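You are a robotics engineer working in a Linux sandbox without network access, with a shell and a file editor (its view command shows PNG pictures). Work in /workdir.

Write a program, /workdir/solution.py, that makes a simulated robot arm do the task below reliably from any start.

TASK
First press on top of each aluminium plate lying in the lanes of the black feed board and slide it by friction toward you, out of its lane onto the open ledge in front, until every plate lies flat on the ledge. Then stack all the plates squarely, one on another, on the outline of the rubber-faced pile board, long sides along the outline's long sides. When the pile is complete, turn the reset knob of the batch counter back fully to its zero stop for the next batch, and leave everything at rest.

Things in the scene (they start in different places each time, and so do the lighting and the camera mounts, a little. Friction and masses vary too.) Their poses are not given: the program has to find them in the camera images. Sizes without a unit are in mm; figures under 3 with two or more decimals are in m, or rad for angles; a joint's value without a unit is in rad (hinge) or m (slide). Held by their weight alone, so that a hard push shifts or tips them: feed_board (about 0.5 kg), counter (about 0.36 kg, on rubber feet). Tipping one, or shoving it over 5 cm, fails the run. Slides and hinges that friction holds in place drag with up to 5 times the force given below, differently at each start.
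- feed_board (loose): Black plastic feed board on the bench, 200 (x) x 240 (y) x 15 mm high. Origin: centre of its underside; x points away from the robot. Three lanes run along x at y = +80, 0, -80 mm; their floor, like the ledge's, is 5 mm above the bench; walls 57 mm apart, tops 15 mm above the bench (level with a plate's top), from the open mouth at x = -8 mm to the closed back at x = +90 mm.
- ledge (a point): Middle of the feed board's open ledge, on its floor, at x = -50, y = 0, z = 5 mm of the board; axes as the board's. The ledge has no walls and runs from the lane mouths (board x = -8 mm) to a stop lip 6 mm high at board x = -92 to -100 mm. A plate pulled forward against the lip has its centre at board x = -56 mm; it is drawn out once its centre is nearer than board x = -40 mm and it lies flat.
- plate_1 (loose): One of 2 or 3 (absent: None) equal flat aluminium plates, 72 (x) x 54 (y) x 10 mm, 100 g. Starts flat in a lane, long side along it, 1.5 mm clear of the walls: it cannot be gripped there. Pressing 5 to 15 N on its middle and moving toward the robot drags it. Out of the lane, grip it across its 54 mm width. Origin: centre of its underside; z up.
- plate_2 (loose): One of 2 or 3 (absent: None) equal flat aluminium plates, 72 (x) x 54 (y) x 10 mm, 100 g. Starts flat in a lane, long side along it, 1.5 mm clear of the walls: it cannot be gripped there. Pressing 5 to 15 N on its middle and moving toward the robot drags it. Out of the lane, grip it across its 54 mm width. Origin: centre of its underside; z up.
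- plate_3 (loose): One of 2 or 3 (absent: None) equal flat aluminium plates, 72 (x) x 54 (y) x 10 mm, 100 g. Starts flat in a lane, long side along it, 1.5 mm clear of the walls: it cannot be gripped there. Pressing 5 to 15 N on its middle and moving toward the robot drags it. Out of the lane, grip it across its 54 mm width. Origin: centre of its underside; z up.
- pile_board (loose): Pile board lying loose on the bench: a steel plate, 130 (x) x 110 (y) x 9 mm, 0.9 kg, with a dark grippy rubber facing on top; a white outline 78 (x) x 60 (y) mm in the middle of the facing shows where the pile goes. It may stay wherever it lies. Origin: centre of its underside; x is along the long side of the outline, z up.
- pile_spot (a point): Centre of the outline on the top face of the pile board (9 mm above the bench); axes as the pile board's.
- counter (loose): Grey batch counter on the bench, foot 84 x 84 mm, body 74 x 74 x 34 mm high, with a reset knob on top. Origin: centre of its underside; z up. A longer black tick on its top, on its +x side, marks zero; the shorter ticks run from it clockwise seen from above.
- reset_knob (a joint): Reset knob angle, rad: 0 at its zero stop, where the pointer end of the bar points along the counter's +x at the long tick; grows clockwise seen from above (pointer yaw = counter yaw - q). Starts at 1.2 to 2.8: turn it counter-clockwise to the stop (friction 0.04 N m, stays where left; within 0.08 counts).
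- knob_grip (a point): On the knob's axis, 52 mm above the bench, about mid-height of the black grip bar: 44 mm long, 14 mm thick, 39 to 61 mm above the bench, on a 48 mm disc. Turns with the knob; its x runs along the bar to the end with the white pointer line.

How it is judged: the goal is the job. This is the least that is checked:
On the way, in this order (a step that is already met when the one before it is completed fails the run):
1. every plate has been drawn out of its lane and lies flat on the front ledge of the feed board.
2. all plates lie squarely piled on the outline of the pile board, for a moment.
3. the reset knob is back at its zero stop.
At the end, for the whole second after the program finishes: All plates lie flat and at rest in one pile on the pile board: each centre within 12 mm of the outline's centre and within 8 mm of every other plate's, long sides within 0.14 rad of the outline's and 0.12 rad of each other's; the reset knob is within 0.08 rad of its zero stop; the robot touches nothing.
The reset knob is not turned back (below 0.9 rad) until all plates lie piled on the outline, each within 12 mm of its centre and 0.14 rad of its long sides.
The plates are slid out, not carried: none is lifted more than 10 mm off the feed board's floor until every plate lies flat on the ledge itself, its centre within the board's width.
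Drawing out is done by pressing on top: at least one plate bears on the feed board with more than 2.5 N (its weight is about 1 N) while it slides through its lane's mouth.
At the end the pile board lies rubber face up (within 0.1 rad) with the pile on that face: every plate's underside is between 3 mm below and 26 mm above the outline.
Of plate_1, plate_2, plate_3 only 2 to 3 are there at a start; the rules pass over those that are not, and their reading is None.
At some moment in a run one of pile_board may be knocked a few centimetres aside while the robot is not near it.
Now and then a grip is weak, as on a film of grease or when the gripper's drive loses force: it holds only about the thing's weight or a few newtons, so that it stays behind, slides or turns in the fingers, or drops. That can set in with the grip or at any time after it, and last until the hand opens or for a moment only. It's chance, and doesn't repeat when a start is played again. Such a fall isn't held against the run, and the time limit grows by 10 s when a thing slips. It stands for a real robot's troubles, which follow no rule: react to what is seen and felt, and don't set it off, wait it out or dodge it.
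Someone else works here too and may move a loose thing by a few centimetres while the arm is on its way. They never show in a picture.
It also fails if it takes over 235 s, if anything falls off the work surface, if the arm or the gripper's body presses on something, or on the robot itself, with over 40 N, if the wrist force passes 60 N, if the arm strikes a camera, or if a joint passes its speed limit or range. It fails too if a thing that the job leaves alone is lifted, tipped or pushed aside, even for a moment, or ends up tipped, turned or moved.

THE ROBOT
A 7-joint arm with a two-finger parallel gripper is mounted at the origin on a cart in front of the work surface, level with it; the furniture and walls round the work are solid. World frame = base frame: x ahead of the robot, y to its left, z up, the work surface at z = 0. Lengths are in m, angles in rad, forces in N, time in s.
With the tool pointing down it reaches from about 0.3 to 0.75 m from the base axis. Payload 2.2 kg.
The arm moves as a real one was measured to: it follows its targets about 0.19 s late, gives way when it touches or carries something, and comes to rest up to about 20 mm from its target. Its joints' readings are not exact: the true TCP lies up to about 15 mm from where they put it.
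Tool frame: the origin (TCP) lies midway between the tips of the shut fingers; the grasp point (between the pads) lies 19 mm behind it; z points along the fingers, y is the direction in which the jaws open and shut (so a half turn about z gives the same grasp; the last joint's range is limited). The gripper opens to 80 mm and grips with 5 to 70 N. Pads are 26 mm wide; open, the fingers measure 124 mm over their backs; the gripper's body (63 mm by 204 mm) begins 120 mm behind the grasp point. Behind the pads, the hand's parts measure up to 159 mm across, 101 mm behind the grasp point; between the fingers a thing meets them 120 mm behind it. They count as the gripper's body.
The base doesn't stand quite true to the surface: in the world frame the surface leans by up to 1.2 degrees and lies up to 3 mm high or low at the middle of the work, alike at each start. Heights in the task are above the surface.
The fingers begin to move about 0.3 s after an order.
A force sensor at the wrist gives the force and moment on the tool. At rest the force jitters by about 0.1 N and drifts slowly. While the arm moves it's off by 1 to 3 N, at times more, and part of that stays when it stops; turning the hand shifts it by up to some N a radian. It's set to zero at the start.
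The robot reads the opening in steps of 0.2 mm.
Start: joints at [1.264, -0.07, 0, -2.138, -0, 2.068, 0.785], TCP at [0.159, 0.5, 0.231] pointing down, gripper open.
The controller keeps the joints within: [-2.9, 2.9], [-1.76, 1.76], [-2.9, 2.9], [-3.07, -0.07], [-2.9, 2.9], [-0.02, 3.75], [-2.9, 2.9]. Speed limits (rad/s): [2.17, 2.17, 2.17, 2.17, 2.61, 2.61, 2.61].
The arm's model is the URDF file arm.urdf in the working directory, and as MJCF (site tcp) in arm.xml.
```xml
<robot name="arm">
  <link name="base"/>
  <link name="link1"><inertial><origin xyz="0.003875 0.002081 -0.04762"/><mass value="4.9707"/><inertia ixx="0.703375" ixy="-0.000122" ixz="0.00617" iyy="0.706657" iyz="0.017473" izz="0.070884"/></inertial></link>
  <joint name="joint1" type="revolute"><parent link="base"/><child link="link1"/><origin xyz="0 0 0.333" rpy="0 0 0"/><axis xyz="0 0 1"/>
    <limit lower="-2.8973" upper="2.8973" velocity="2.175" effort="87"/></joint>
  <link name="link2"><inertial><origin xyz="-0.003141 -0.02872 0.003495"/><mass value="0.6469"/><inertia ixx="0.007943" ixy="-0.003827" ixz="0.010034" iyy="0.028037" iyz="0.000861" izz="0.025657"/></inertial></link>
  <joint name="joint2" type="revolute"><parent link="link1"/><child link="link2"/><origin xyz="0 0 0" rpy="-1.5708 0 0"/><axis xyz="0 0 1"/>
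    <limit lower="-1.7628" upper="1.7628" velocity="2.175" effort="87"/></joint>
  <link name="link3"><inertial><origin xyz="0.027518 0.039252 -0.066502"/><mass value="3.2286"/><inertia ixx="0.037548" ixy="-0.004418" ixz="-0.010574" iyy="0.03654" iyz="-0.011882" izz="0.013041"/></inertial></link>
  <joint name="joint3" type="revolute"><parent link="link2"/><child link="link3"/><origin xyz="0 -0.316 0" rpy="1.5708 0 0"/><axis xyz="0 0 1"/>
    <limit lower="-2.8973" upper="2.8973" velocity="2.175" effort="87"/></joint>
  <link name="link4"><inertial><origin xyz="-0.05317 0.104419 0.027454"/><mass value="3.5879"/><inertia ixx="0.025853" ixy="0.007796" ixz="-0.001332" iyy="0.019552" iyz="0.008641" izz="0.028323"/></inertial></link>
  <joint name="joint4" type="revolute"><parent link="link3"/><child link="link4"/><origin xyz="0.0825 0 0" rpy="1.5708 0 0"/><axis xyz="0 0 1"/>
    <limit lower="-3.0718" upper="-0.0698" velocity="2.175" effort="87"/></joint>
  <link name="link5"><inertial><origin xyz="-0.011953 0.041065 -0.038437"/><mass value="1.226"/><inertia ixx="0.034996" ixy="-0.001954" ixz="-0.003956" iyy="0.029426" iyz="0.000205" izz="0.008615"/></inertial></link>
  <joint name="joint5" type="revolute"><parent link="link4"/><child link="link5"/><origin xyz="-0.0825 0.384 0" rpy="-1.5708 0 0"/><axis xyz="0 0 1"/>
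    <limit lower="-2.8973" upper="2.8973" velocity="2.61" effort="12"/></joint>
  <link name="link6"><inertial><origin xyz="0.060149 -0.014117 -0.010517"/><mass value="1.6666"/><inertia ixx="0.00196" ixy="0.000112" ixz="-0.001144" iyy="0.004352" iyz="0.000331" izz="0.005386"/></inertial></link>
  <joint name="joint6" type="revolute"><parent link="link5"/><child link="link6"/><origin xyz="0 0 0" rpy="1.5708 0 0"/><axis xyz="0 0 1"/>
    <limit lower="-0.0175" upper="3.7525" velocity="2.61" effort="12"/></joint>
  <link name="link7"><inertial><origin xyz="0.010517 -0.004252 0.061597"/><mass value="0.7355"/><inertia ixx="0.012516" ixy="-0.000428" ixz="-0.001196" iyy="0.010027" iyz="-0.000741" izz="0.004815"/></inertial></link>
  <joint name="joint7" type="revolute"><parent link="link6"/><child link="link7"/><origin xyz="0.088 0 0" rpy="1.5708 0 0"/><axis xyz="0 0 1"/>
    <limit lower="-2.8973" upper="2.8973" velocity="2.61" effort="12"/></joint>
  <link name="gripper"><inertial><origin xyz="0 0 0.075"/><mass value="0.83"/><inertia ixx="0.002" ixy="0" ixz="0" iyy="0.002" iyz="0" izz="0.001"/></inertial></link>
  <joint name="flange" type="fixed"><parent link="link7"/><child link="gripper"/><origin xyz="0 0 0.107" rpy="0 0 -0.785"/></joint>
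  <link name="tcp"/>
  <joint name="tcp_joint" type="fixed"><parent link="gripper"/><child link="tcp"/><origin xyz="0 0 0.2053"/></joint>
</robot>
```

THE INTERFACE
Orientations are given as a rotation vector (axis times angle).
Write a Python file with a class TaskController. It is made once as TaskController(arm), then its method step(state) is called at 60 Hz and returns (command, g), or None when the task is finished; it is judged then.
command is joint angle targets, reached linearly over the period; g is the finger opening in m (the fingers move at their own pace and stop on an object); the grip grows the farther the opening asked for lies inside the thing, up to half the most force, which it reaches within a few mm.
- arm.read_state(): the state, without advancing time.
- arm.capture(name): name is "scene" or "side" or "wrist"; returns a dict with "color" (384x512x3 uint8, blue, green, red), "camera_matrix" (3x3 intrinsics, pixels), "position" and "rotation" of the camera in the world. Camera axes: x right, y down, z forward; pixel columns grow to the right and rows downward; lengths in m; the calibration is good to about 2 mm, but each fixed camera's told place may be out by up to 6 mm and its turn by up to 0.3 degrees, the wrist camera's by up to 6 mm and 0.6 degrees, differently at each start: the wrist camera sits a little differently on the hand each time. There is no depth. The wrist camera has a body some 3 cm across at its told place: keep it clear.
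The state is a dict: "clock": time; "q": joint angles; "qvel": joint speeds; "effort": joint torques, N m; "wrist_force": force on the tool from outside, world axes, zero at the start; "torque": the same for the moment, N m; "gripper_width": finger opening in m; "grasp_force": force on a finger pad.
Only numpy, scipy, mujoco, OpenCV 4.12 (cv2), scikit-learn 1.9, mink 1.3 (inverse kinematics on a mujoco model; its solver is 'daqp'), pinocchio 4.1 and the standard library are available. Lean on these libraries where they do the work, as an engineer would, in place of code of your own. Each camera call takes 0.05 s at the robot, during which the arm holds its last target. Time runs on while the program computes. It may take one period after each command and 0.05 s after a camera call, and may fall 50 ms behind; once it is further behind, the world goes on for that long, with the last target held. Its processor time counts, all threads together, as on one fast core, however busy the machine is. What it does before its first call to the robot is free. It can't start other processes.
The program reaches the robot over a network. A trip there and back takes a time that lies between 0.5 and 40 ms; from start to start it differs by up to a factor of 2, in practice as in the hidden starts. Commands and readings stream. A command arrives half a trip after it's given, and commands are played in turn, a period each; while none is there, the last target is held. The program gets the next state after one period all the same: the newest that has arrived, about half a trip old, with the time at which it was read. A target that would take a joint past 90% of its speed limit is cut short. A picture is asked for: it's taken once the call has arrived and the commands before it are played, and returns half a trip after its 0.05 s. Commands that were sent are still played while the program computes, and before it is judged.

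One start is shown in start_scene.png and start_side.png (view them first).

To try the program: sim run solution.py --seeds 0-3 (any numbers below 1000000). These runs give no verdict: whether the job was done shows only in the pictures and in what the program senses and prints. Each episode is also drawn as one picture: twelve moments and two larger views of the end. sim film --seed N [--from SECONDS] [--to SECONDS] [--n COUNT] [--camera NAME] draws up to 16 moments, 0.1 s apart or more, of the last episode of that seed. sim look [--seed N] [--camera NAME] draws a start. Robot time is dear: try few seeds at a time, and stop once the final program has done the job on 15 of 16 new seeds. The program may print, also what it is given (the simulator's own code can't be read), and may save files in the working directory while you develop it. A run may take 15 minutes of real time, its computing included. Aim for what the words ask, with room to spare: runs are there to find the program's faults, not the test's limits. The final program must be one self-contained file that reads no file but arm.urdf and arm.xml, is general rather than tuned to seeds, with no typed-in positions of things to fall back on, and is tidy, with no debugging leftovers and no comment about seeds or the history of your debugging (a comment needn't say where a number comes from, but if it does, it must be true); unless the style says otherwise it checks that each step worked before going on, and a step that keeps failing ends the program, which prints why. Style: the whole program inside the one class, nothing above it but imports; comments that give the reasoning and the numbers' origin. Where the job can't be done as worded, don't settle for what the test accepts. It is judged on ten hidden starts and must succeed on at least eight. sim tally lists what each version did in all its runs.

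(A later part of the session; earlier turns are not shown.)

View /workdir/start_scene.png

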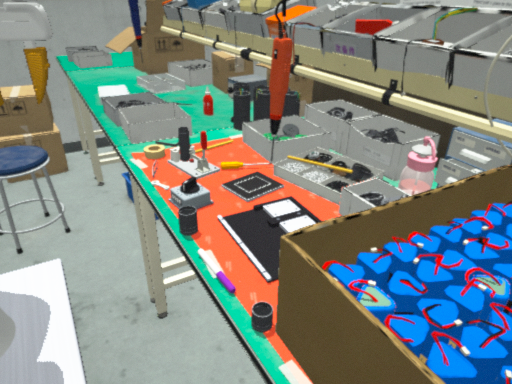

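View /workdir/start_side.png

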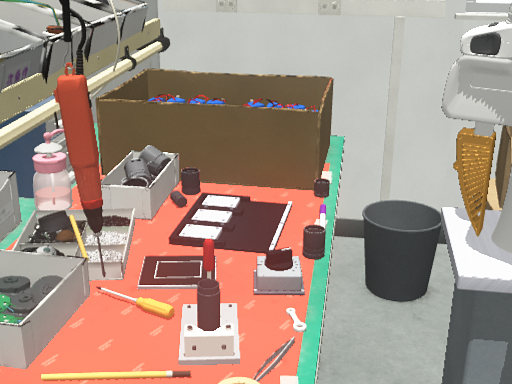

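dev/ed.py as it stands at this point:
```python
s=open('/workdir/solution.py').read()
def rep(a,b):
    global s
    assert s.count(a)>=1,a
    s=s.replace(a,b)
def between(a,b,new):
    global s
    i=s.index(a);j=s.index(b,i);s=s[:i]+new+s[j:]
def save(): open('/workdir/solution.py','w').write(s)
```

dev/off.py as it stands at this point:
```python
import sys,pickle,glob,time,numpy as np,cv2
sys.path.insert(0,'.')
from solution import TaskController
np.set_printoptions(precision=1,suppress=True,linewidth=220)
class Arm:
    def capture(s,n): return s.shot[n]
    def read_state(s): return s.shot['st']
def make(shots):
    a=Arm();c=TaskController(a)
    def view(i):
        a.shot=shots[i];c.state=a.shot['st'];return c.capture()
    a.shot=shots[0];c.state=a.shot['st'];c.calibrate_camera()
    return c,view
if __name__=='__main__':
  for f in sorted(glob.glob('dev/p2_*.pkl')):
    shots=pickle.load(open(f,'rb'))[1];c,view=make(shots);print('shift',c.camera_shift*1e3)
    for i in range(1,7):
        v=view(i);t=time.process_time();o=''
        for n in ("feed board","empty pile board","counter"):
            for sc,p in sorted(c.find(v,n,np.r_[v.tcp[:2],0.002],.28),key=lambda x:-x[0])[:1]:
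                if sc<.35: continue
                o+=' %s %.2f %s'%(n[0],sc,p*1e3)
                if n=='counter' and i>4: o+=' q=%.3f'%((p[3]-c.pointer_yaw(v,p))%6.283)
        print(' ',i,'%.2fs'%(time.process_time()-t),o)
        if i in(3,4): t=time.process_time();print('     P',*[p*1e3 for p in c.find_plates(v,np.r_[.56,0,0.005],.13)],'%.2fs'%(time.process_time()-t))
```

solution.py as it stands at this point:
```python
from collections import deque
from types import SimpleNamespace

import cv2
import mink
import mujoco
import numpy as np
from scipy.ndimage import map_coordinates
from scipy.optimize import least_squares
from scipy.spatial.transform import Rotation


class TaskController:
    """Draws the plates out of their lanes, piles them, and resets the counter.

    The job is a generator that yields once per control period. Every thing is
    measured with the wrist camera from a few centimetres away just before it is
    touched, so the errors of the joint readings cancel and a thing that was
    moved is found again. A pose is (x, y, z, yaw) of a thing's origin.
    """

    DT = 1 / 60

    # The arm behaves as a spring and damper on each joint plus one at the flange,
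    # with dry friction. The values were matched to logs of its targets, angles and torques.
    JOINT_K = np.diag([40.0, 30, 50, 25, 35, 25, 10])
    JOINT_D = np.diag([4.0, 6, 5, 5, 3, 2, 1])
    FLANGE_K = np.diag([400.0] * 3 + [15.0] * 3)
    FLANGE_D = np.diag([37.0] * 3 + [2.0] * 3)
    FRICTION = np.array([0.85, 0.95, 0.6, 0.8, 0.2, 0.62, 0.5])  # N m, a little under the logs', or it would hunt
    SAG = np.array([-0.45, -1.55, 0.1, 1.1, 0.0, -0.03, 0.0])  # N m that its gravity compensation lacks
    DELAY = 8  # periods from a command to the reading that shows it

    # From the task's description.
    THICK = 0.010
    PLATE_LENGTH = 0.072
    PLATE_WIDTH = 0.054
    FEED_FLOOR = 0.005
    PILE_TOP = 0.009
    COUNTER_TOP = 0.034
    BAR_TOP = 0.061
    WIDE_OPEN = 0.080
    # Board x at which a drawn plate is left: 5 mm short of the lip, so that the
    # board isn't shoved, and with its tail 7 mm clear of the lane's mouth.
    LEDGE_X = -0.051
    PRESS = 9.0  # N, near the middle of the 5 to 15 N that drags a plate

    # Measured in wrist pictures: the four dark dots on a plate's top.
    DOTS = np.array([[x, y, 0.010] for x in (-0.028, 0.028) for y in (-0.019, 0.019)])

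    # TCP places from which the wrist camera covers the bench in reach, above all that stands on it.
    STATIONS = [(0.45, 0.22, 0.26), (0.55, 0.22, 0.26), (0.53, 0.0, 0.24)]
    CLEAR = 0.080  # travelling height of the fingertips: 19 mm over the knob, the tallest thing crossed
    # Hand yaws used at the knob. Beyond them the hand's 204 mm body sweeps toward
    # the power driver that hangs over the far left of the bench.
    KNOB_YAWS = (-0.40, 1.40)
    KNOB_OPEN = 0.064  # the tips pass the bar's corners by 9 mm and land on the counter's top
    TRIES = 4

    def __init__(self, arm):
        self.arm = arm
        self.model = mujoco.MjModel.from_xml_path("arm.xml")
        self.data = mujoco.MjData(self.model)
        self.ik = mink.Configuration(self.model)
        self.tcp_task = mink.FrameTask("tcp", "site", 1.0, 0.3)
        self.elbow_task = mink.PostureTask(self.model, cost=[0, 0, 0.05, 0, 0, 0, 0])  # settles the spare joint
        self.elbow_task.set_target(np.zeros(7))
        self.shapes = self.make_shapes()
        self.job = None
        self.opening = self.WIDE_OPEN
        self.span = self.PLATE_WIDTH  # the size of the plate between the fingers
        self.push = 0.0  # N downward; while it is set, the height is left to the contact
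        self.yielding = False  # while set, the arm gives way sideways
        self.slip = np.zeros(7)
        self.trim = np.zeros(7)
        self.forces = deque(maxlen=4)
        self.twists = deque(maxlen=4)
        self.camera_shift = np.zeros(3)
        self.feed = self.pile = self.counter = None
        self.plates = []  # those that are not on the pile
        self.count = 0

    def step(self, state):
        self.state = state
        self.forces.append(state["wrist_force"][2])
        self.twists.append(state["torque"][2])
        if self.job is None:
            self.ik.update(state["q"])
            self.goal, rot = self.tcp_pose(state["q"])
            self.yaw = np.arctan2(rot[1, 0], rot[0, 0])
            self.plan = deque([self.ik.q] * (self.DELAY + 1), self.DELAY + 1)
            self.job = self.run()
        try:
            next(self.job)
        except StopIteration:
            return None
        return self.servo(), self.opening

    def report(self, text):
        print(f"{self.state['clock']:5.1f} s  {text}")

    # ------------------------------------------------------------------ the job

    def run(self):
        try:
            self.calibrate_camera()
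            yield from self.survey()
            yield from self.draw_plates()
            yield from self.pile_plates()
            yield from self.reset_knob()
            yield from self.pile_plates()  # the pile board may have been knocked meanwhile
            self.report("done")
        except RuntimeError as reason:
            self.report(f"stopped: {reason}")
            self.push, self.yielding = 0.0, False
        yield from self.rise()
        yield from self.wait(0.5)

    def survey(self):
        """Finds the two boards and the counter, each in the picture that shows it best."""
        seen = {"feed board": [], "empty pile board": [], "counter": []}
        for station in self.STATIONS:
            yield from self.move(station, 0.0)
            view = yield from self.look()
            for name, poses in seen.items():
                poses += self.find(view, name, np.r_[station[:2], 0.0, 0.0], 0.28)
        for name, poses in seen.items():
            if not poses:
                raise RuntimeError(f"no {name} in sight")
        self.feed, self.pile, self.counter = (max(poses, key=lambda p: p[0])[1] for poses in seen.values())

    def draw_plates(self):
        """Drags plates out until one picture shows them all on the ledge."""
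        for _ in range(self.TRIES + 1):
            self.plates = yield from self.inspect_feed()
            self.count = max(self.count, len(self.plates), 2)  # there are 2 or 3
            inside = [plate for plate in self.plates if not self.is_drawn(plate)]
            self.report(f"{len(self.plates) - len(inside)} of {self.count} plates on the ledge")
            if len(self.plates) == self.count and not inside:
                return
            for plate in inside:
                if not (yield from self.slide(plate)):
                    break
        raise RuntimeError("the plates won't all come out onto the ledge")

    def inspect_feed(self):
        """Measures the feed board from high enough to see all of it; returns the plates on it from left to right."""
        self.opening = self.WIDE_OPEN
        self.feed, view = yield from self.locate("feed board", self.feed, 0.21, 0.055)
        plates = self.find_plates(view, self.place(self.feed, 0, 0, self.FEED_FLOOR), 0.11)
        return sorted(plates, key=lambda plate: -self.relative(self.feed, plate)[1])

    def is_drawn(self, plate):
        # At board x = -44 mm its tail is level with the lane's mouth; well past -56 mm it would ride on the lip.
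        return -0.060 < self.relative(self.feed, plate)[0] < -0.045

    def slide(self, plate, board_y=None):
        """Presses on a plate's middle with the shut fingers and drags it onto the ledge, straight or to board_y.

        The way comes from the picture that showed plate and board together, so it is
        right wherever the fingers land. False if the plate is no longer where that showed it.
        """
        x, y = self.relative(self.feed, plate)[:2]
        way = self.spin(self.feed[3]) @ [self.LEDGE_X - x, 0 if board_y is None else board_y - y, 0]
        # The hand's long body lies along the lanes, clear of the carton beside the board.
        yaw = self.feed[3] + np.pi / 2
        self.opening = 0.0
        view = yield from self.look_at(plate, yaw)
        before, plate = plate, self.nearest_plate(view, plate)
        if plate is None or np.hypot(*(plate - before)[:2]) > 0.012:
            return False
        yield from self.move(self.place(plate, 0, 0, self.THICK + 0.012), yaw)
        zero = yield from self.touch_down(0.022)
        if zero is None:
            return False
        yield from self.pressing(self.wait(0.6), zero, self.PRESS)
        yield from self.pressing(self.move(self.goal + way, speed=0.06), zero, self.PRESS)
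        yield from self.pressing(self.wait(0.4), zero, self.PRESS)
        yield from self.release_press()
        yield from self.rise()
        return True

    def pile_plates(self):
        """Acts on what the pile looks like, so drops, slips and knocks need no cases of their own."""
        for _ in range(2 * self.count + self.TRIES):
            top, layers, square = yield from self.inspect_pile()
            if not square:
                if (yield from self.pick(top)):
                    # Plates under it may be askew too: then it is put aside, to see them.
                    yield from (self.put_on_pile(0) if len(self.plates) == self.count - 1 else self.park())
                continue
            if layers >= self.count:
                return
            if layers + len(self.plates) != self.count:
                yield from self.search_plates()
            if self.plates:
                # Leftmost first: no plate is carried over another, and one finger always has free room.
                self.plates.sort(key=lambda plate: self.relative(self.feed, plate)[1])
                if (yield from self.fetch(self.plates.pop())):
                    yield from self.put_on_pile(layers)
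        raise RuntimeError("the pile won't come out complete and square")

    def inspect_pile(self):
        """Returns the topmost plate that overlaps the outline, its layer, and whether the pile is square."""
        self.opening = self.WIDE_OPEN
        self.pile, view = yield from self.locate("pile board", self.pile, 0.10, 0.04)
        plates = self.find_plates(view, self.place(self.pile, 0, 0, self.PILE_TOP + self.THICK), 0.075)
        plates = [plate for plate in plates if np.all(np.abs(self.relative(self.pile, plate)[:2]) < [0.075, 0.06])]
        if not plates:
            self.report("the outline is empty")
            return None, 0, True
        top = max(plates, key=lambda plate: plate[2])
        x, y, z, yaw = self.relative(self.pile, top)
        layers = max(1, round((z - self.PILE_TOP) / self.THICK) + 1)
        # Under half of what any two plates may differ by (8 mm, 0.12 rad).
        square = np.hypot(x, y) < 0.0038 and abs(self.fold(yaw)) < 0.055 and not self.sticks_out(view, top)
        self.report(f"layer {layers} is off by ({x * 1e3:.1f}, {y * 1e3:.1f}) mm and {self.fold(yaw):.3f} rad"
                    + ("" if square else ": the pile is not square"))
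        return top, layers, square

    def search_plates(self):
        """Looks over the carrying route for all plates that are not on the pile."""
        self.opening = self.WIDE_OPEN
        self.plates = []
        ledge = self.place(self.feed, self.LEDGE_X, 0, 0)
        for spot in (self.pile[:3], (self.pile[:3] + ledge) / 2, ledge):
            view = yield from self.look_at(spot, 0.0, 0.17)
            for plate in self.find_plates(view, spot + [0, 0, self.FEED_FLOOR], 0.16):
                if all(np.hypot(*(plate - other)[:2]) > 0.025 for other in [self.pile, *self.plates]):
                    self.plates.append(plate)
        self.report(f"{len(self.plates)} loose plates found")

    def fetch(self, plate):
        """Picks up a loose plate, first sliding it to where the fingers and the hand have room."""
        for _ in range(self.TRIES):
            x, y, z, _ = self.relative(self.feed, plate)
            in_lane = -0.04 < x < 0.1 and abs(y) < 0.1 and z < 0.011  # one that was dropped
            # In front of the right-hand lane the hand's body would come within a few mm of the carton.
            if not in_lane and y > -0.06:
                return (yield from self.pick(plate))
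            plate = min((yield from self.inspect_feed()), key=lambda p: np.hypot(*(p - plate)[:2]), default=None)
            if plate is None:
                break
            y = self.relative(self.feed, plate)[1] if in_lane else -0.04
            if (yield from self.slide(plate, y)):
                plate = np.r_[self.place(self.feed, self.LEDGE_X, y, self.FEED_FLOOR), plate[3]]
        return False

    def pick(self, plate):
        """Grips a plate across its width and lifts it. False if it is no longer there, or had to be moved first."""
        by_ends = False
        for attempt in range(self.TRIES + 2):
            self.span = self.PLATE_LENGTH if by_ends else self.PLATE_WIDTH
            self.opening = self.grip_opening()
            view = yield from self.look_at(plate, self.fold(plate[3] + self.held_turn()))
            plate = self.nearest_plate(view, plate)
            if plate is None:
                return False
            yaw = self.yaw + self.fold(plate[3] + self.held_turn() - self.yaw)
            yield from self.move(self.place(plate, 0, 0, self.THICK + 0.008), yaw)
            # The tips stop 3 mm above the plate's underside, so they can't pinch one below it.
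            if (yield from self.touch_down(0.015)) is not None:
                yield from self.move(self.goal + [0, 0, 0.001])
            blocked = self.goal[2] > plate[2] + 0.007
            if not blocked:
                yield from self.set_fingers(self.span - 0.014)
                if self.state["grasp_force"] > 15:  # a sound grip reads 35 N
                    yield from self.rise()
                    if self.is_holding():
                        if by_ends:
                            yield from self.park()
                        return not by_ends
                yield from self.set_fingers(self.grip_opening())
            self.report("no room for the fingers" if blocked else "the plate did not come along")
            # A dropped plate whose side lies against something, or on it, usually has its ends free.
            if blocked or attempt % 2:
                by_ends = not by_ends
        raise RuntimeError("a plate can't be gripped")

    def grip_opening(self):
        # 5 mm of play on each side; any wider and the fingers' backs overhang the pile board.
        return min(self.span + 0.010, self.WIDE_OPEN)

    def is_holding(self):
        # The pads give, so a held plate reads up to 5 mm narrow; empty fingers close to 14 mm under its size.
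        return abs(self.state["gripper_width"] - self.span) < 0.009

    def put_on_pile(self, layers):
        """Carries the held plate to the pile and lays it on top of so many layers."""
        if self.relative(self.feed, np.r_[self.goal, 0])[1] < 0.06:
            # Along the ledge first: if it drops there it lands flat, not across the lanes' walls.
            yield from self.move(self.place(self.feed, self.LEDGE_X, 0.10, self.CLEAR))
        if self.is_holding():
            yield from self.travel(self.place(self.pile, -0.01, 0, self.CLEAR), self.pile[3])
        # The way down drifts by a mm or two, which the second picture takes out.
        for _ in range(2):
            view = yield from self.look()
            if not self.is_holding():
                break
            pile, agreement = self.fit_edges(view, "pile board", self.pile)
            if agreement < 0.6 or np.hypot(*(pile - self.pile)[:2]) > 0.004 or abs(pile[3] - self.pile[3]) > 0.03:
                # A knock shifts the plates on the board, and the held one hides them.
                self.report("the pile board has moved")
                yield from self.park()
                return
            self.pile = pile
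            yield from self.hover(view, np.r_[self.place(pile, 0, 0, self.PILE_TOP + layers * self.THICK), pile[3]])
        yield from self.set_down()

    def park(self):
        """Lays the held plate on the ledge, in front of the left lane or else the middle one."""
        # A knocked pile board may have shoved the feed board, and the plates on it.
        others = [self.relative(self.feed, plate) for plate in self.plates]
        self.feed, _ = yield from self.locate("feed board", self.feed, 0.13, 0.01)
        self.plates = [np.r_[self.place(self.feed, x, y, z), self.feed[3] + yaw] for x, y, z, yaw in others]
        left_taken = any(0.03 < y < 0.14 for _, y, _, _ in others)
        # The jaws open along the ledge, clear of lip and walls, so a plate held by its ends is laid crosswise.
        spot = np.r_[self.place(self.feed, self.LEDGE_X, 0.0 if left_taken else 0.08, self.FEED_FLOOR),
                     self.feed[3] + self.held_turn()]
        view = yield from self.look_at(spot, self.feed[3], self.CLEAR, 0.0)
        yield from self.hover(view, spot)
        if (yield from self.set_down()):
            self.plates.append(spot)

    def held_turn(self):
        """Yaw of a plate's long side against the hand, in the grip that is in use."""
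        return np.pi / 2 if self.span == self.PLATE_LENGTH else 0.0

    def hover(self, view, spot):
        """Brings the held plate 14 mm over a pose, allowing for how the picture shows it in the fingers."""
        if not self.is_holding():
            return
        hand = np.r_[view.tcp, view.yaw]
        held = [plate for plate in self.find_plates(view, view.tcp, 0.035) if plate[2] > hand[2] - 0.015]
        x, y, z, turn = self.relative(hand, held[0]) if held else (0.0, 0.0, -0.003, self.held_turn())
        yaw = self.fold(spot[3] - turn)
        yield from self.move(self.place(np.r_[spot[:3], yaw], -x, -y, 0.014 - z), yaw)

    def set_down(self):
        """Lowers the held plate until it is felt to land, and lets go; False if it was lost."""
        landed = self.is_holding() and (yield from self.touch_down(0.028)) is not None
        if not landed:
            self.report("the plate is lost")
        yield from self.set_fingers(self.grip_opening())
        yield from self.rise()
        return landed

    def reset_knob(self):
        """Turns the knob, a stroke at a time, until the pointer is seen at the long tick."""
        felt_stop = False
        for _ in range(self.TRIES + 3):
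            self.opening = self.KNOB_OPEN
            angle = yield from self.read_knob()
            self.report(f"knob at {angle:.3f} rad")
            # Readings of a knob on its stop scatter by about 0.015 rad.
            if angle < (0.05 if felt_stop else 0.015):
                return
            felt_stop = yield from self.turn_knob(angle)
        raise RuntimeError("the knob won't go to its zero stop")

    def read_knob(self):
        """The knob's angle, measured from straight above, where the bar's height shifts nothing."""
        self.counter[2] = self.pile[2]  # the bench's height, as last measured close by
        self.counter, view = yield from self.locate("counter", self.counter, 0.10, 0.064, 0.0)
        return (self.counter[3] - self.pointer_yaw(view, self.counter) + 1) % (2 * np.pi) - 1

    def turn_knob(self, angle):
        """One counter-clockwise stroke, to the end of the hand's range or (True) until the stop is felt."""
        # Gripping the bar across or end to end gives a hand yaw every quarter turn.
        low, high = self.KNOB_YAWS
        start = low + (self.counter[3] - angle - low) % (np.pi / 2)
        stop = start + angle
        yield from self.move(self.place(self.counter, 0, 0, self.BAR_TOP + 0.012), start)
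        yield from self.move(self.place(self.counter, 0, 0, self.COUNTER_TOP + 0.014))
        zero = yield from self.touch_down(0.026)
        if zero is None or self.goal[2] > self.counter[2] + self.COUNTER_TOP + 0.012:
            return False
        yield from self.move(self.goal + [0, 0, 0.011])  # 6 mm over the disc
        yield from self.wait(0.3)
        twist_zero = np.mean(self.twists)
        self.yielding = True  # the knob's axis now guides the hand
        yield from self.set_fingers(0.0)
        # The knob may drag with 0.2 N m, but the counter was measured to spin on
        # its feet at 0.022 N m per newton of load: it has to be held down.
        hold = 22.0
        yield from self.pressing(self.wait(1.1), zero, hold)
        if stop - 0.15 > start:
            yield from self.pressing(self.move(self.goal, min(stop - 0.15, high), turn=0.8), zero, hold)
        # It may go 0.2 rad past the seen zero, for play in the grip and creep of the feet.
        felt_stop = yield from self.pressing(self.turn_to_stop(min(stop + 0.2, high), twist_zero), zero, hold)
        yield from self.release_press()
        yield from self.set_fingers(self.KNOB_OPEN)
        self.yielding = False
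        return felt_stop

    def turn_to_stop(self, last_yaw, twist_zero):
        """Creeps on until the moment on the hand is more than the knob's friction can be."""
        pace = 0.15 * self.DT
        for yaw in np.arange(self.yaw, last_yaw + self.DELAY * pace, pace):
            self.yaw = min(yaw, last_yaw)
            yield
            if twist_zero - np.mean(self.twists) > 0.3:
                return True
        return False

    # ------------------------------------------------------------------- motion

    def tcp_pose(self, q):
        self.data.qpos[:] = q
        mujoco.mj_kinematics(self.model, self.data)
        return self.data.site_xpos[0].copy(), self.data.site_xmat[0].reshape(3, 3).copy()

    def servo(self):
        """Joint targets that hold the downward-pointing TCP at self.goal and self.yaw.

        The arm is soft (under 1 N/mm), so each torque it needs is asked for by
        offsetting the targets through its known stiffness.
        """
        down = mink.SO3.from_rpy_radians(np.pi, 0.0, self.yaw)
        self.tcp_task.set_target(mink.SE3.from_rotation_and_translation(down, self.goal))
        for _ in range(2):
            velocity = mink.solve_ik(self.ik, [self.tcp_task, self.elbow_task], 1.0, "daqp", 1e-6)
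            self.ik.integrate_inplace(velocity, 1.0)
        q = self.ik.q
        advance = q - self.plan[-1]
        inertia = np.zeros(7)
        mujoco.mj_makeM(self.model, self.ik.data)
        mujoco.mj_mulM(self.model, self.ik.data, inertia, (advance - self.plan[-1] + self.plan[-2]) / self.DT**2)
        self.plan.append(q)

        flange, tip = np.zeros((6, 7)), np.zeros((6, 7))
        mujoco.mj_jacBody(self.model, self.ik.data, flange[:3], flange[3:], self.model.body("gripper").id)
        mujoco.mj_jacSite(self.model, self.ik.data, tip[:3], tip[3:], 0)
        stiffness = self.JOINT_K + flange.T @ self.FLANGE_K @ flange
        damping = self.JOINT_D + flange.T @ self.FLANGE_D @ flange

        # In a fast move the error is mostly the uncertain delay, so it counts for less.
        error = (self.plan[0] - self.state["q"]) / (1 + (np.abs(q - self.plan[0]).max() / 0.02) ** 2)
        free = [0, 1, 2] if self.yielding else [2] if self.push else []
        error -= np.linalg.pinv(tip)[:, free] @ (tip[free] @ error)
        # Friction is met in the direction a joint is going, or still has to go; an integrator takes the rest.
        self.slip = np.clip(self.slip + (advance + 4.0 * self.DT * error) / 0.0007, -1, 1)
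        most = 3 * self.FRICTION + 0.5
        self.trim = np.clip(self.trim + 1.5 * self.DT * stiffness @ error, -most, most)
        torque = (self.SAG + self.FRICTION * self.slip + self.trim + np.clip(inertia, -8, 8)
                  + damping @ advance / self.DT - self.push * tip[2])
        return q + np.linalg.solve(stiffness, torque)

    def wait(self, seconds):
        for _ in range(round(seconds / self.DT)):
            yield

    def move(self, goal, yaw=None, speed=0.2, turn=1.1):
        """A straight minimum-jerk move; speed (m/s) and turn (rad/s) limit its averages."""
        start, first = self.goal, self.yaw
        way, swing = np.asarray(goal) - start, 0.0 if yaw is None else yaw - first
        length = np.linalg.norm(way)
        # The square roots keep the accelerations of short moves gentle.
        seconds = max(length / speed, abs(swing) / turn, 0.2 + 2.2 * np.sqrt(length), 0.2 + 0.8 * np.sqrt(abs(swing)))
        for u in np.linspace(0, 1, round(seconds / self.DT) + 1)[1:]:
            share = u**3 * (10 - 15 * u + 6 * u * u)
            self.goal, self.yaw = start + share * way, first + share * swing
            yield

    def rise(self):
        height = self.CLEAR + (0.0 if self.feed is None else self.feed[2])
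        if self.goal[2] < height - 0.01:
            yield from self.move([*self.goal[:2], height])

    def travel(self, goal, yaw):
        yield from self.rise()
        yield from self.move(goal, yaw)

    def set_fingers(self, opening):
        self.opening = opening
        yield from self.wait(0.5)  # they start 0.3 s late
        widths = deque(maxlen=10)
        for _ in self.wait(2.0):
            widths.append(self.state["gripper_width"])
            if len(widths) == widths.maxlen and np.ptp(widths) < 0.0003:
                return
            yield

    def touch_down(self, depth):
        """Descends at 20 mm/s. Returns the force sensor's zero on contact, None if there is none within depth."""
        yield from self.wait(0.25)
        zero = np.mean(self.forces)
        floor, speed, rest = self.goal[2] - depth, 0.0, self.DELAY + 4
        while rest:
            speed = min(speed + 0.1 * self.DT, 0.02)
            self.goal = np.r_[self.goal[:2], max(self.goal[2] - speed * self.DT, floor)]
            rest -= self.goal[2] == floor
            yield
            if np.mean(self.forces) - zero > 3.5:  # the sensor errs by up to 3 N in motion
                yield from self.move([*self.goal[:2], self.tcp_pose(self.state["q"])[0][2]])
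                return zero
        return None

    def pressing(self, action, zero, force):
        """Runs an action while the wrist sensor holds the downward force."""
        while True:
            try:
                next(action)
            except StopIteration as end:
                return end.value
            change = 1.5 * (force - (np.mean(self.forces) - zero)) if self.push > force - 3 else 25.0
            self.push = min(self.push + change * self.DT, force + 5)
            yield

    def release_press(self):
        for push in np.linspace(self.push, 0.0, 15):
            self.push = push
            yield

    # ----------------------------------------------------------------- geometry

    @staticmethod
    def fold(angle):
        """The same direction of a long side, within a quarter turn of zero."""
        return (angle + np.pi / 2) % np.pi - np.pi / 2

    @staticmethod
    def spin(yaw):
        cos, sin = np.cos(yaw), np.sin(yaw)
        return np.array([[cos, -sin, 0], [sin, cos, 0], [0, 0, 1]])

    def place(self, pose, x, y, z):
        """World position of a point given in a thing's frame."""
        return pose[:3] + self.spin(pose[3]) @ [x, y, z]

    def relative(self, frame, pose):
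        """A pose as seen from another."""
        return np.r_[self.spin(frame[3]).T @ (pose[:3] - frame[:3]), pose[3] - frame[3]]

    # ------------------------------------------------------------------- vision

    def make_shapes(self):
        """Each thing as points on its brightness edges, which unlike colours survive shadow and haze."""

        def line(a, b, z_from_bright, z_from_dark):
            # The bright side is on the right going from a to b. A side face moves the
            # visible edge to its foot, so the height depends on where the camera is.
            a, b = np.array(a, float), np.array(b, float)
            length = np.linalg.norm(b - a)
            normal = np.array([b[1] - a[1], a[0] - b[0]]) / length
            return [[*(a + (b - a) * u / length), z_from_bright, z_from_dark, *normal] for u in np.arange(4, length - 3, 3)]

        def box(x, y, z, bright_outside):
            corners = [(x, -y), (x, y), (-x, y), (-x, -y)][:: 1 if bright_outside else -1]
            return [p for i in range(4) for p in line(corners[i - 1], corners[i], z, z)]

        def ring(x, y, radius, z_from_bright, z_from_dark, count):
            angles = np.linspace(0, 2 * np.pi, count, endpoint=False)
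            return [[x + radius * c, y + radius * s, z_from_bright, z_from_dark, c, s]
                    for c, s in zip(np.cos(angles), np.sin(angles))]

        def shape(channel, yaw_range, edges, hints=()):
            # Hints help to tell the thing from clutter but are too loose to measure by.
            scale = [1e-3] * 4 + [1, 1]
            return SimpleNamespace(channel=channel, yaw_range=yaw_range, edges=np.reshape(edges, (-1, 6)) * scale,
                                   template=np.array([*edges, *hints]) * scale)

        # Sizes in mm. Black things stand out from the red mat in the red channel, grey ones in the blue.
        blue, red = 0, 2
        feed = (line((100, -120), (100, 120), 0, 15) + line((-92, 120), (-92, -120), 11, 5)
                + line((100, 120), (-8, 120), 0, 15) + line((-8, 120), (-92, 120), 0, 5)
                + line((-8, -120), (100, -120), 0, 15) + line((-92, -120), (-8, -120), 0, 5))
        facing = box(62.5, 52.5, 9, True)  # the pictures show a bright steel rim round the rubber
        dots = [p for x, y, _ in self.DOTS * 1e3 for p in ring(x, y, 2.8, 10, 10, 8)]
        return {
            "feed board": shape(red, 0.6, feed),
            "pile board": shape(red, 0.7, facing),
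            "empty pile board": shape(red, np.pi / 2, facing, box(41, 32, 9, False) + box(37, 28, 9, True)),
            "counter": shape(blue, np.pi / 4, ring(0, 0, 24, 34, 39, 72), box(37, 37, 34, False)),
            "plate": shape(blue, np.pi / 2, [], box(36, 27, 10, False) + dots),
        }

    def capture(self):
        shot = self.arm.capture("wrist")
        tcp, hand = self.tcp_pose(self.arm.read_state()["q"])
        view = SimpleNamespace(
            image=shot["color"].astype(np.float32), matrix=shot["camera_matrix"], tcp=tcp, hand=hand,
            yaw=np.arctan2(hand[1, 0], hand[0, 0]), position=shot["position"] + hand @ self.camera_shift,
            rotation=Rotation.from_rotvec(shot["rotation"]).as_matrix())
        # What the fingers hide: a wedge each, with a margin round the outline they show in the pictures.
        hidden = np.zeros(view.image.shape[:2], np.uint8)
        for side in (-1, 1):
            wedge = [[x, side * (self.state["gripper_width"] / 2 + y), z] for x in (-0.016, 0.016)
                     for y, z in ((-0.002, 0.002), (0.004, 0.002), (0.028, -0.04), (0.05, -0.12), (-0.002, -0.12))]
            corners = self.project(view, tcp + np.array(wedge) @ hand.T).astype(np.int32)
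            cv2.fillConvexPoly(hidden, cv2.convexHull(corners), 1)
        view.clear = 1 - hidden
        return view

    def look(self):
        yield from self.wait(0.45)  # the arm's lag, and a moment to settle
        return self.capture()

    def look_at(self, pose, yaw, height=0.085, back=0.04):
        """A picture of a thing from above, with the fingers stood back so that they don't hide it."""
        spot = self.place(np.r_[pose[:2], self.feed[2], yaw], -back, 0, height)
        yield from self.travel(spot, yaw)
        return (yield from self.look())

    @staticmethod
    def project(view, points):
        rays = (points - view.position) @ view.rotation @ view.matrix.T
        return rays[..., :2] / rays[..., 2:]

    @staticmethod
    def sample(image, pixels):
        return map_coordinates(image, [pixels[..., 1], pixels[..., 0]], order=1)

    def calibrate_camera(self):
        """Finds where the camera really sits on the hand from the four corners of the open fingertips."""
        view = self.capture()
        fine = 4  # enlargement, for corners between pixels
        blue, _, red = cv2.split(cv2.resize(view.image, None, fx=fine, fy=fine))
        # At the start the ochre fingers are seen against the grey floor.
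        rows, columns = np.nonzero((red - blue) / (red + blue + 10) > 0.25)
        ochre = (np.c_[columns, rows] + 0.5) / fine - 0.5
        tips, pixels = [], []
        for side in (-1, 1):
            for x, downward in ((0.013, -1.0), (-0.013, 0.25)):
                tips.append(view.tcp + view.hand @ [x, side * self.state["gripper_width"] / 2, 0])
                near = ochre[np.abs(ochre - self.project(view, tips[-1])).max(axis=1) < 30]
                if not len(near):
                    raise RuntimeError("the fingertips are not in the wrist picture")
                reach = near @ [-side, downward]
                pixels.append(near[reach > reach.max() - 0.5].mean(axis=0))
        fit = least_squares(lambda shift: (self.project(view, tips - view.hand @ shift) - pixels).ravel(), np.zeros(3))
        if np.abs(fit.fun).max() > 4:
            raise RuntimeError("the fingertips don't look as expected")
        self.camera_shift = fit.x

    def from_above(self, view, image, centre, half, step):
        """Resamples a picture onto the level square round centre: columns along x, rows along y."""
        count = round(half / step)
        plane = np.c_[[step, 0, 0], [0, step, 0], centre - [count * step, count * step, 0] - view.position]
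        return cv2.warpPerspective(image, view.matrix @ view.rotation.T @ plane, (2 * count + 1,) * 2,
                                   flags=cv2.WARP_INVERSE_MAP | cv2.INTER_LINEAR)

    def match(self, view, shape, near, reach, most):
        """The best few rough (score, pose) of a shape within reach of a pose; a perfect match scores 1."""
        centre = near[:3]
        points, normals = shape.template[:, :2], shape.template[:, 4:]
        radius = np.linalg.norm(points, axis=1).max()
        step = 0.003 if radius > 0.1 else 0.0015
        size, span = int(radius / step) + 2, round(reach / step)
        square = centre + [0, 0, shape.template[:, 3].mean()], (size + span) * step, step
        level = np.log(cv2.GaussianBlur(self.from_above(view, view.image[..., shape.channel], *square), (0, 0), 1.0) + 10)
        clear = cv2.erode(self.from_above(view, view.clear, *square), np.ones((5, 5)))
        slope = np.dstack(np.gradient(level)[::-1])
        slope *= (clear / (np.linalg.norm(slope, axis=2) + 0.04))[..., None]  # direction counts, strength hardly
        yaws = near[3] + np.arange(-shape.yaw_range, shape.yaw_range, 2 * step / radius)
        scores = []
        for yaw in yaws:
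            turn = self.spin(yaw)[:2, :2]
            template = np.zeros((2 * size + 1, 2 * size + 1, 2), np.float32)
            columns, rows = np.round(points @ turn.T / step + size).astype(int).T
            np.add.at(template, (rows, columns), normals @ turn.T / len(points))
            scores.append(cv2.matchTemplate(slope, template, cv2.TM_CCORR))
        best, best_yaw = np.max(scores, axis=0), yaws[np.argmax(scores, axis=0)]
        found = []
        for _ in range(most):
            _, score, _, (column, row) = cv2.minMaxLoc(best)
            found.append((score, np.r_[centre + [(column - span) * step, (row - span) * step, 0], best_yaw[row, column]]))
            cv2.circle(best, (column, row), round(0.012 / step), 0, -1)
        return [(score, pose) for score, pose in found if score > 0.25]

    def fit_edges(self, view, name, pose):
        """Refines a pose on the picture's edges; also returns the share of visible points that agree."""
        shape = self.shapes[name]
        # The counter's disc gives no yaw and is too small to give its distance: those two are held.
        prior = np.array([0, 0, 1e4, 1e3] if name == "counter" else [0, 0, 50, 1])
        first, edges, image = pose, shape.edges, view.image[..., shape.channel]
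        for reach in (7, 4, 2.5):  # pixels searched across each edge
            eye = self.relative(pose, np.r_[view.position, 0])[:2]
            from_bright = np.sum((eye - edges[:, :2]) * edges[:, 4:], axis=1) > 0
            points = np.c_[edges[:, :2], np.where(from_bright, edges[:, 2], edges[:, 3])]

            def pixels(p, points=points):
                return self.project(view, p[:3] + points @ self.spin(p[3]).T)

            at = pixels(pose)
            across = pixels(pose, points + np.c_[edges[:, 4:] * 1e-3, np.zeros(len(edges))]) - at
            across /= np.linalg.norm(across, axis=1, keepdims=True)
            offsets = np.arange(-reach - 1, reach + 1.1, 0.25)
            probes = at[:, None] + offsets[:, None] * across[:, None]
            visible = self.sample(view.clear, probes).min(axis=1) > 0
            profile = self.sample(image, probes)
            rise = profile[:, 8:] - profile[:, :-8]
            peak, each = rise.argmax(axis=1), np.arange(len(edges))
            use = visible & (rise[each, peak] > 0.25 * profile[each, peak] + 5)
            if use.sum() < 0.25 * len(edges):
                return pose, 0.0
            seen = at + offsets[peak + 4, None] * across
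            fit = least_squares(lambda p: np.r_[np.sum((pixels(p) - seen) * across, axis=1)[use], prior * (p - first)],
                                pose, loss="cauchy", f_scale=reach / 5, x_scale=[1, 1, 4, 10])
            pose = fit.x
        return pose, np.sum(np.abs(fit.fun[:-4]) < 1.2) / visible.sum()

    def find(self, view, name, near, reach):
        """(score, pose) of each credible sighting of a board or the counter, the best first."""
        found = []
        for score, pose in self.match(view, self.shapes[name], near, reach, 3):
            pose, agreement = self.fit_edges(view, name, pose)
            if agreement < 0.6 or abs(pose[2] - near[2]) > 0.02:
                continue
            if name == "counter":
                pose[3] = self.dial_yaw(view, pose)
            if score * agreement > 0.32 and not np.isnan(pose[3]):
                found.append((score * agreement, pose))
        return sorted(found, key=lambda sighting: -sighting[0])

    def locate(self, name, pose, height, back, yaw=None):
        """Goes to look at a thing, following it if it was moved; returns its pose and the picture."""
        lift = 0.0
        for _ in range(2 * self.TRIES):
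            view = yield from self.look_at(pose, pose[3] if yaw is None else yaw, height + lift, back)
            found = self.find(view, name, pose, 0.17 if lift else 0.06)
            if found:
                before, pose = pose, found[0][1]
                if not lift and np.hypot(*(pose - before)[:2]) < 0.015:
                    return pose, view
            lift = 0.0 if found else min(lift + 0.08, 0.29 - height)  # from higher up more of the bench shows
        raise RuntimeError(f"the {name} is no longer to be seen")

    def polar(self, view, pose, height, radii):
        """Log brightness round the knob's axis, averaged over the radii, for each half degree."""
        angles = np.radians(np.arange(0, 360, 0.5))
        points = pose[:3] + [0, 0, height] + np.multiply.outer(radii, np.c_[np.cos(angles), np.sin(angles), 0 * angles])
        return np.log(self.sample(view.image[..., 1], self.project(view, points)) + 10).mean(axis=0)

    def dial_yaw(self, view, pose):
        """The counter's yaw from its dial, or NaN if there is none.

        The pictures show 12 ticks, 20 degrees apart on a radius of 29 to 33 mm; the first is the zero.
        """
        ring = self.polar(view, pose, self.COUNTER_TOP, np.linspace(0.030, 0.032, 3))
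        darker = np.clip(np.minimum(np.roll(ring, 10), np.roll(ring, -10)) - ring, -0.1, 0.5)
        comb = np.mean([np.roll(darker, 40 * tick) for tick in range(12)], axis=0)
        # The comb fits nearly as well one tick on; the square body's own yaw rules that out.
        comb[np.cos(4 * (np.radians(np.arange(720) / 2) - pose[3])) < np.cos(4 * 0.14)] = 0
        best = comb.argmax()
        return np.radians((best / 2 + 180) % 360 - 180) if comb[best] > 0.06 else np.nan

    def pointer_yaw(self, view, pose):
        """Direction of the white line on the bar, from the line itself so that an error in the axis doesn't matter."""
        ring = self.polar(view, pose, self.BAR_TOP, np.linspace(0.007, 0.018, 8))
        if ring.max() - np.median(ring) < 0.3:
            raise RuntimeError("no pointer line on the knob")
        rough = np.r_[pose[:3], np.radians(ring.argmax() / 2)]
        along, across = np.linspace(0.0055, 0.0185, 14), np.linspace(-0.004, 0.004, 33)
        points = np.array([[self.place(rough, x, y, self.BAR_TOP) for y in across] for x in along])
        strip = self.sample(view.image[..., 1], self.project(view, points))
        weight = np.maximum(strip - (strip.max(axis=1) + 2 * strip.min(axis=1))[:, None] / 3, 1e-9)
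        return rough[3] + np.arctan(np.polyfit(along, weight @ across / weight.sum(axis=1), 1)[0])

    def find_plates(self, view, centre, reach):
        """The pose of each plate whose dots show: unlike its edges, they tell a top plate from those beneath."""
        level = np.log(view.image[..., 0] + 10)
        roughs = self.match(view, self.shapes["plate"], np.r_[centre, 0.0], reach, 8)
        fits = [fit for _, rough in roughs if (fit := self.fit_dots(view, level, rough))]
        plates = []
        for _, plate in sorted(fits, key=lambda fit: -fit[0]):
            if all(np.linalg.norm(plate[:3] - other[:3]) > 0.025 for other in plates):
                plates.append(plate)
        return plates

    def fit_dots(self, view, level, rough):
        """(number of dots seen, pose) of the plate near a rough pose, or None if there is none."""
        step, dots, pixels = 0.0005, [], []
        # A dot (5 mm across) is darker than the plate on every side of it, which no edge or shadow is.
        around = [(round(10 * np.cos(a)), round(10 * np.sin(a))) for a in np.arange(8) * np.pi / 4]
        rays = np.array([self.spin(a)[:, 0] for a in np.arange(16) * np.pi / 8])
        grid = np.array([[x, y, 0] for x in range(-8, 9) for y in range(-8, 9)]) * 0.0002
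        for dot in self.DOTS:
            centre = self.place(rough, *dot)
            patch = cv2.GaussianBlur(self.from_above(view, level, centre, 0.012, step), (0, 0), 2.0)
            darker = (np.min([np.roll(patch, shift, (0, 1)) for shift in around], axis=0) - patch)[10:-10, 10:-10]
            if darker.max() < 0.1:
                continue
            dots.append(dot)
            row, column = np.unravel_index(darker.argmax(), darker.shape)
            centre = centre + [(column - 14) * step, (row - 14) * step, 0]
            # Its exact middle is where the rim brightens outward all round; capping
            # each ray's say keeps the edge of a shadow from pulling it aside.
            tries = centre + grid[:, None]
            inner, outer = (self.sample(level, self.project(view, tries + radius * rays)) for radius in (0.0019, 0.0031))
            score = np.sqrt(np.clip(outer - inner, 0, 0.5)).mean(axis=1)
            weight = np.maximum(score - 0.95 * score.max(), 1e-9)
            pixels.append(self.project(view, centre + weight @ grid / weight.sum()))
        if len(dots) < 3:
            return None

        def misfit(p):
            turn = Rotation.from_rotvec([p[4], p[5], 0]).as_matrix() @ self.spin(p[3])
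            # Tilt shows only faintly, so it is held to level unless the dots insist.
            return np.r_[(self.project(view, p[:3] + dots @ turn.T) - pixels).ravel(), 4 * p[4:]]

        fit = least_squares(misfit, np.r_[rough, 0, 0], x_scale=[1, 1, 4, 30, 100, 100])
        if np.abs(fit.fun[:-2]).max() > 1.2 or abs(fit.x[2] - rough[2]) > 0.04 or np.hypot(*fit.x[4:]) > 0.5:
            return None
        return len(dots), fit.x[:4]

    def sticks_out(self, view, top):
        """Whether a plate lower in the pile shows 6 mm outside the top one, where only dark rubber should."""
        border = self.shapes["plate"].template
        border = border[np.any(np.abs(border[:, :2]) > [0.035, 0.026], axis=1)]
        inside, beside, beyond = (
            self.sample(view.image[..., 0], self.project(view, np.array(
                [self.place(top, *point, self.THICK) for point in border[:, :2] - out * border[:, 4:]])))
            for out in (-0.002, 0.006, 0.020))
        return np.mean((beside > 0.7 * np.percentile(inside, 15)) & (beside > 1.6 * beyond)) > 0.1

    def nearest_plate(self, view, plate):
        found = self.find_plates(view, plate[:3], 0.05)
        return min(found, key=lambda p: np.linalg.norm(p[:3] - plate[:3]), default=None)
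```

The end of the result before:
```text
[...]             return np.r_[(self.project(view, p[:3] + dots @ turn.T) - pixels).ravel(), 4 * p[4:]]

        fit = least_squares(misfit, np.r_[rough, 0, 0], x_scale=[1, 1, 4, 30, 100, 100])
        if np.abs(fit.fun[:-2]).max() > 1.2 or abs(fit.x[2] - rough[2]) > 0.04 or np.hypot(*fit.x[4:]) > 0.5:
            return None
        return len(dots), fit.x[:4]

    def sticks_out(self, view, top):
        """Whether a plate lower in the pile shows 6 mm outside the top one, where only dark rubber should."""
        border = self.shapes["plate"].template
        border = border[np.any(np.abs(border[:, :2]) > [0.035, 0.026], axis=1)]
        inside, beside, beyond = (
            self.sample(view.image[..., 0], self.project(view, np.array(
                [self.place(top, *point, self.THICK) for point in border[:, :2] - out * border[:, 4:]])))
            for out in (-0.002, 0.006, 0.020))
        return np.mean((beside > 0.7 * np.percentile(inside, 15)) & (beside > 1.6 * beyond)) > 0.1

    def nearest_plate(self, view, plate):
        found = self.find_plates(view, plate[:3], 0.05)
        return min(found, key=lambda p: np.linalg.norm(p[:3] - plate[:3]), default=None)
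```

```bash
cd /workdir/dev; python - <<'E'
from ed import *
rep("""            return [[*(a + (b - a) * u / length), z_from_bright, z_from_dark, *normal] for u in np.arange(4, length - 3, 3)]""",
"""            return [[*(a + (b - a) * u / length), z_from_bright, z_from_dark, *normal]
                    for u in np.arange(4, length - 3, 3)]""")
rep("""        level = np.log(cv2.GaussianBlur(self.from_above(view, view.image[..., shape.channel], *square), (0, 0), 1.0) + 10)
""","""        level = self.from_above(view, view.image[..., shape.channel], *square)
        level = np.log(cv2.GaussianBlur(level, (0, 0), 1.0) + 10)  # a shadow scales brightness, so ratios are compared
""")
rep("""            found.append((score, np.r_[centre + [(column - span) * step, (row - span) * step, 0], best_yaw[row, column]]))
""","""            position = centre + [(column - span) * step, (row - span) * step, 0]
            found.append((score, np.r_[position, best_yaw[row, column]]))
""")
rep("""            tries = centre + grid[:, None]
            inner, outer = (self.sample(level, self.project(view, tries + radius * rays)) for radius in (0.0019, 0.0031))
""","""            inner, outer = (self.sample(level, self.project(view, centre + grid[:, None] + radius * rays))
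                            for radius in (0.0019, 0.0031))
""")
rep("""            if score * agreement > 0.32 and""","""            # In the pictures a thing in full view scores 0.5 to 0.9.
            if score * agreement > 0.32 and""")
save()
E
cd ..; awk 'length>120{print FILENAME": "FNR}' solution.py
cat > dev/q6.py <<'E'
from off import *
np.set_printoptions(precision=2)
C=[];A=[];Z=[]
for f in sorted(glob.glob('dev/r_*.pkl')):
  log,shots=pickle.load(open(f,'rb'));c,view=make(shots)
  for i in range(4,len(shots)):
    w=shots[i]['st']['gripper_width'];v=view(i);h=np.r_[v.tcp,v.yaw]
    if v.tcp[1]>.15 and abs(w-.064)<.001 and abs(v.yaw)<.02 and .095<v.tcp[2]<.115:
        r=c.find(v,'counter',np.r_[v.tcp[0]+.064,v.tcp[1],0.003,0],.06)
        if not r: print('no counter',f,i);continue
        s,p=r[0];ring=c.polar(v,p,.034,np.linspace(.03,.032,3));d=np.clip(np.minimum(np.roll(ring,10),np.roll(ring,-10))-ring,-.1,.5)
        pr=c.polar(v,p,.061,np.linspace(.007,.018,8))
        C.append((s,np.mean([np.roll(d,40*t) for t in range(12)],axis=0).max(),pr.max()-np.median(pr)))
    if v.tcp[1]>.12 and .047<w<.056:
        r=c.match(v,c.shapes['pile board'],np.r_[v.tcp[:2]+[.005,0],.003,v.yaw],.012,1)
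        if r: A.append(c.fit_edges(v,'pile board',r[0][1])[1])
    if v.tcp[1]>.12 and w>.075 and .095<v.tcp[2]<.115:
        for s,p in c.find(v,'pile board',np.r_[c.place(h,.04,0,0)[:2],0.003,v.yaw],.012)[:1]:
            for q in c.find_plates(v,p[:3]+[0,0,.019],.02): Z.append((s,((q[2]-p[2])*1e3-9+5)%10-5))
print(len(C),np.min(C,0),np.median(C,0));print(np.sort(A)[:12],len(A));print(len(Z),np.min(Z,0),np.max(Z,0),np.mean(Z,0))
E
python dev/q6.py
```

```text
73 [0.53 0.24 0.84] [0.68 0.41 1.17]
[0.5  0.69 0.71 0.72 0.73 0.74 0.74 0.75 0.75 0.75 0.75 0.75] 111
100 [ 0.41 -2.74] [0.88 2.43] [ 0.8  -0.95]
```

```bash
cd /workdir/dev; python - <<'E'
from ed import *
between("        # What the fingers hide","        return view\n",'''        # What the hand hides: a wedge for each finger, with a margin round its outline in the pictures, and its load.
        half = self.state["gripper_width"] / 2
        profile = (-0.002, 0.002), (0.004, 0.002), (0.028, -0.04), (0.05, -0.12), (-0.002, -0.12)
        solids = [[[x, side * (half + y), z] for x in (-0.016, 0.016) for y, z in profile] for side in (-1, 1)]
        view.clear = self.mask_out(view, solids)
        if self.is_holding():
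            solids.append([[x, y, z] for x in (-0.039, 0.039) for y in (-half, half) for z in (-0.01, 0.003)])
        view.beyond = self.mask_out(view, solids)
''')
rep("    def look(self):",'''    def mask_out(self, view, solids):
        """1 at each pixel that none of these convex solids, given in the tool frame, covers."""
        mask = np.ones(view.image.shape[:2], np.uint8)
        for solid in solids:
            corners = self.project(view, view.tcp + np.array(solid) @ view.hand.T).astype(np.int32)
            cv2.fillConvexPoly(mask, cv2.convexHull(corners), 0)
        return mask

    def look(self):''')
rep("view.clear = self.mask_out(view, solids)","view.past_fingers = self.mask_out(view, solids)")
rep("view.beyond = self","view.past_load = self")
rep("self.from_above(view, view.clear, *square)","self.from_above(view, view.past_fingers, *square)")
rep("self.sample(view.clear, probes)","self.sample(view.past_load, probes)")
rep("""        return abs(self.state["gripper_width"] - self.span) < 0.009""","""        return self.opening < self.span and abs(self.state["gripper_width"] - self.span) < 0.009""")
save()
E
cd ..; cat > dev/q7.py <<'E'
from off import *
np.set_printoptions(precision=2)
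A=[];B=[]
for f in sorted(glob.glob('dev/r_*.pkl')):
  log,shots=pickle.load(open(f,'rb'));c,view=make(shots);c.opening=.04
  for i in range(4,len(shots)):
    w=shots[i]['st']['gripper_width']
    if not .047<w<.056: continue
    v=view(i)
    if v.tcp[1]>.12:
        r=c.match(v,c.shapes['pile board'],np.r_[v.tcp[:2]+[.005,0],.003,v.yaw],.012,1)
        if r:
            p,a=c.fit_edges(v,'pile board',r[0][1]);A.append(a)
            if a<.85: print(f,shots[i]['st']['clock'],a)
            if v.tcp[2]>.07:
              for d in(-.05,-.03,-.02,-.012,-.007,.007,.012,.02,.03,.05):
                for ax in(0,1):
                  p0=np.r_[c.place(p,*(np.eye(3)[ax]*d)),p[3]];q,a=c.fit_edges(v,'pile board',p0)
                  if np.hypot(*(q-p0)[:2])<.004: B.append(a)
print(np.sort(A)[:12],len(A));print(np.sort(B)[-20:],len(B))
E
python dev/q7.py
```

```text
dev/r_20783227.pkl 45.3333 0.8478260869565217
dev/r_20784020.pkl 40.0333 0.8064516129032258
dev/r_20789400.pkl 37.0667 0.75
dev/r_20789423.pkl 43.1 0.5824175824175825
dev/r_21064328.pkl 39.3417 0.782608695652174
dev/r_21160333.pkl 41.7167 0.8043478260869565
dev/r_21294774.pkl 79.9333 0.8375
dev/r_21301904.pkl 66.1167 0.6881720430107527
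dev/r_21301904.pkl 80.7667 0.7127659574468085
dev/r_21478057.pkl 63.4917 0.8279569892473119
dev/r_21478057.pkl 94.8667 0.8064516129032258
dev/r_21820879.pkl 61.3667 0.8241758241758241
dev/r_22055495.pkl 62.4333 0.8387096774193549
dev/r_22089688.pkl 67.0667 0.8478260869565217
[0.58 0.69 0.71 0.75 0.78 0.8  0.81 0.81 0.82 0.83 0.84 0.84] 111
[0.68 0.68 0.68 0.68 0.69 0.69 0.69 0.69 0.7  0.7  0.7  0.7  0.7  0.72 0.75 0.76 0.76 0.77 0.84 1.  ] 885
```

```bash
cd /workdir/dev; cp ../solution.py bak.py; python - <<'E'
from ed import *
rep("""        return pose, np.sum(np.abs(fit.fun[:-4]) < 1.2) / visible.sum()
""","""        # A thing moved along one pair of its edges still fits that pair, so the worse pair counts.
        agrees, facing_x = np.abs(fit.fun[:-4]) < 1.5, np.abs(edges[:, 4]) > np.abs(edges[:, 5])
        return pose, min(agrees[pair[use]].sum() / max(visible[pair].sum(), 5) for pair in (facing_x, ~facing_x))
""")
rep("if agreement < 0.6 or np.hypot","if agreement < 0.5 or np.hypot")
rep("if agreement < 0.6 or abs","if agreement < 0.5 or abs")
save()
E
cd ..; sed -i 's/a<.85/a<.7/' dev/q7.py; python dev/q7.py & python dev/q6.py & (python dev/off.py | grep -v '  P' | grep -E '^  [123] ' | sed -E 's/\[[^]]*\]//g' | paste - - -) ; wait
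```

```text
dev/r_20784020.pkl 40.0333 0.5555555555555556
dev/r_20789400.pkl 37.0667 0.6140350877192983
dev/r_20789423.pkl 43.1 0.4482758620689655
dev/r_21064328.pkl 39.3417 0.6491228070175439
dev/r_21160333.pkl 41.7167 0.5
dev/r_21301904.pkl 66.1167 0.5689655172413793
dev/r_21301904.pkl 80.7667 0.5689655172413793
dev/r_21478057.pkl 63.4917 0.6
dev/r_21478057.pkl 94.8667 0.5
dev/r_21820879.pkl 61.3667 0.6285714285714286
[0.45 0.5  0.5  0.56 0.57 0.57 0.6  0.61 0.63 0.65 0.72 0.76] 111
[0.49 0.5  0.5  0.52 0.53 0.54 0.54 0.55 0.56 0.57 0.6  0.61 0.61 0.64 0.67 0.74 0.74 0.74 0.9  1.  ] 885
73 [0.49 0.24 0.84] [0.72 0.41 1.17]
[0.47 0.5  0.53 0.54 0.55 0.57 0.57 0.57 0.58 0.58 0.58 0.59] 111
100 [ 0.36 -2.74] [0.88 2.43] [ 0.8  -0.95]
Traceback (most recent call last):
  File "/workdir/dev/off.py", line 20, in <module>
    for sc,p in sorted(c.find(v,n,np.r_[v.tcp[:2],0.002],.28),key=lambda x:-x[0])[:1]:
                       ~~~~~~^^^^^^^^^^^^^^^^^^^^^^^^^^^^^^^^
  File "/workdir/solution.py", line 719, in find
    for score, pose in self.match(view, self.shapes[name], near, reach, 3):
                       ~~~~~~~~~~^^^^^^^^^^^^^^^^^^^^^^^^^^^^^^^^^^^^^^^^^
  File "/workdir/solution.py", line 665, in match
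    yaws = near[3] + np.arange(-shape.yaw_range, shape.yaw_range, 2 * step / radius)
           ~~~~^^^
IndexError: index 3 is out of bounds for axis 0 with size 3
```

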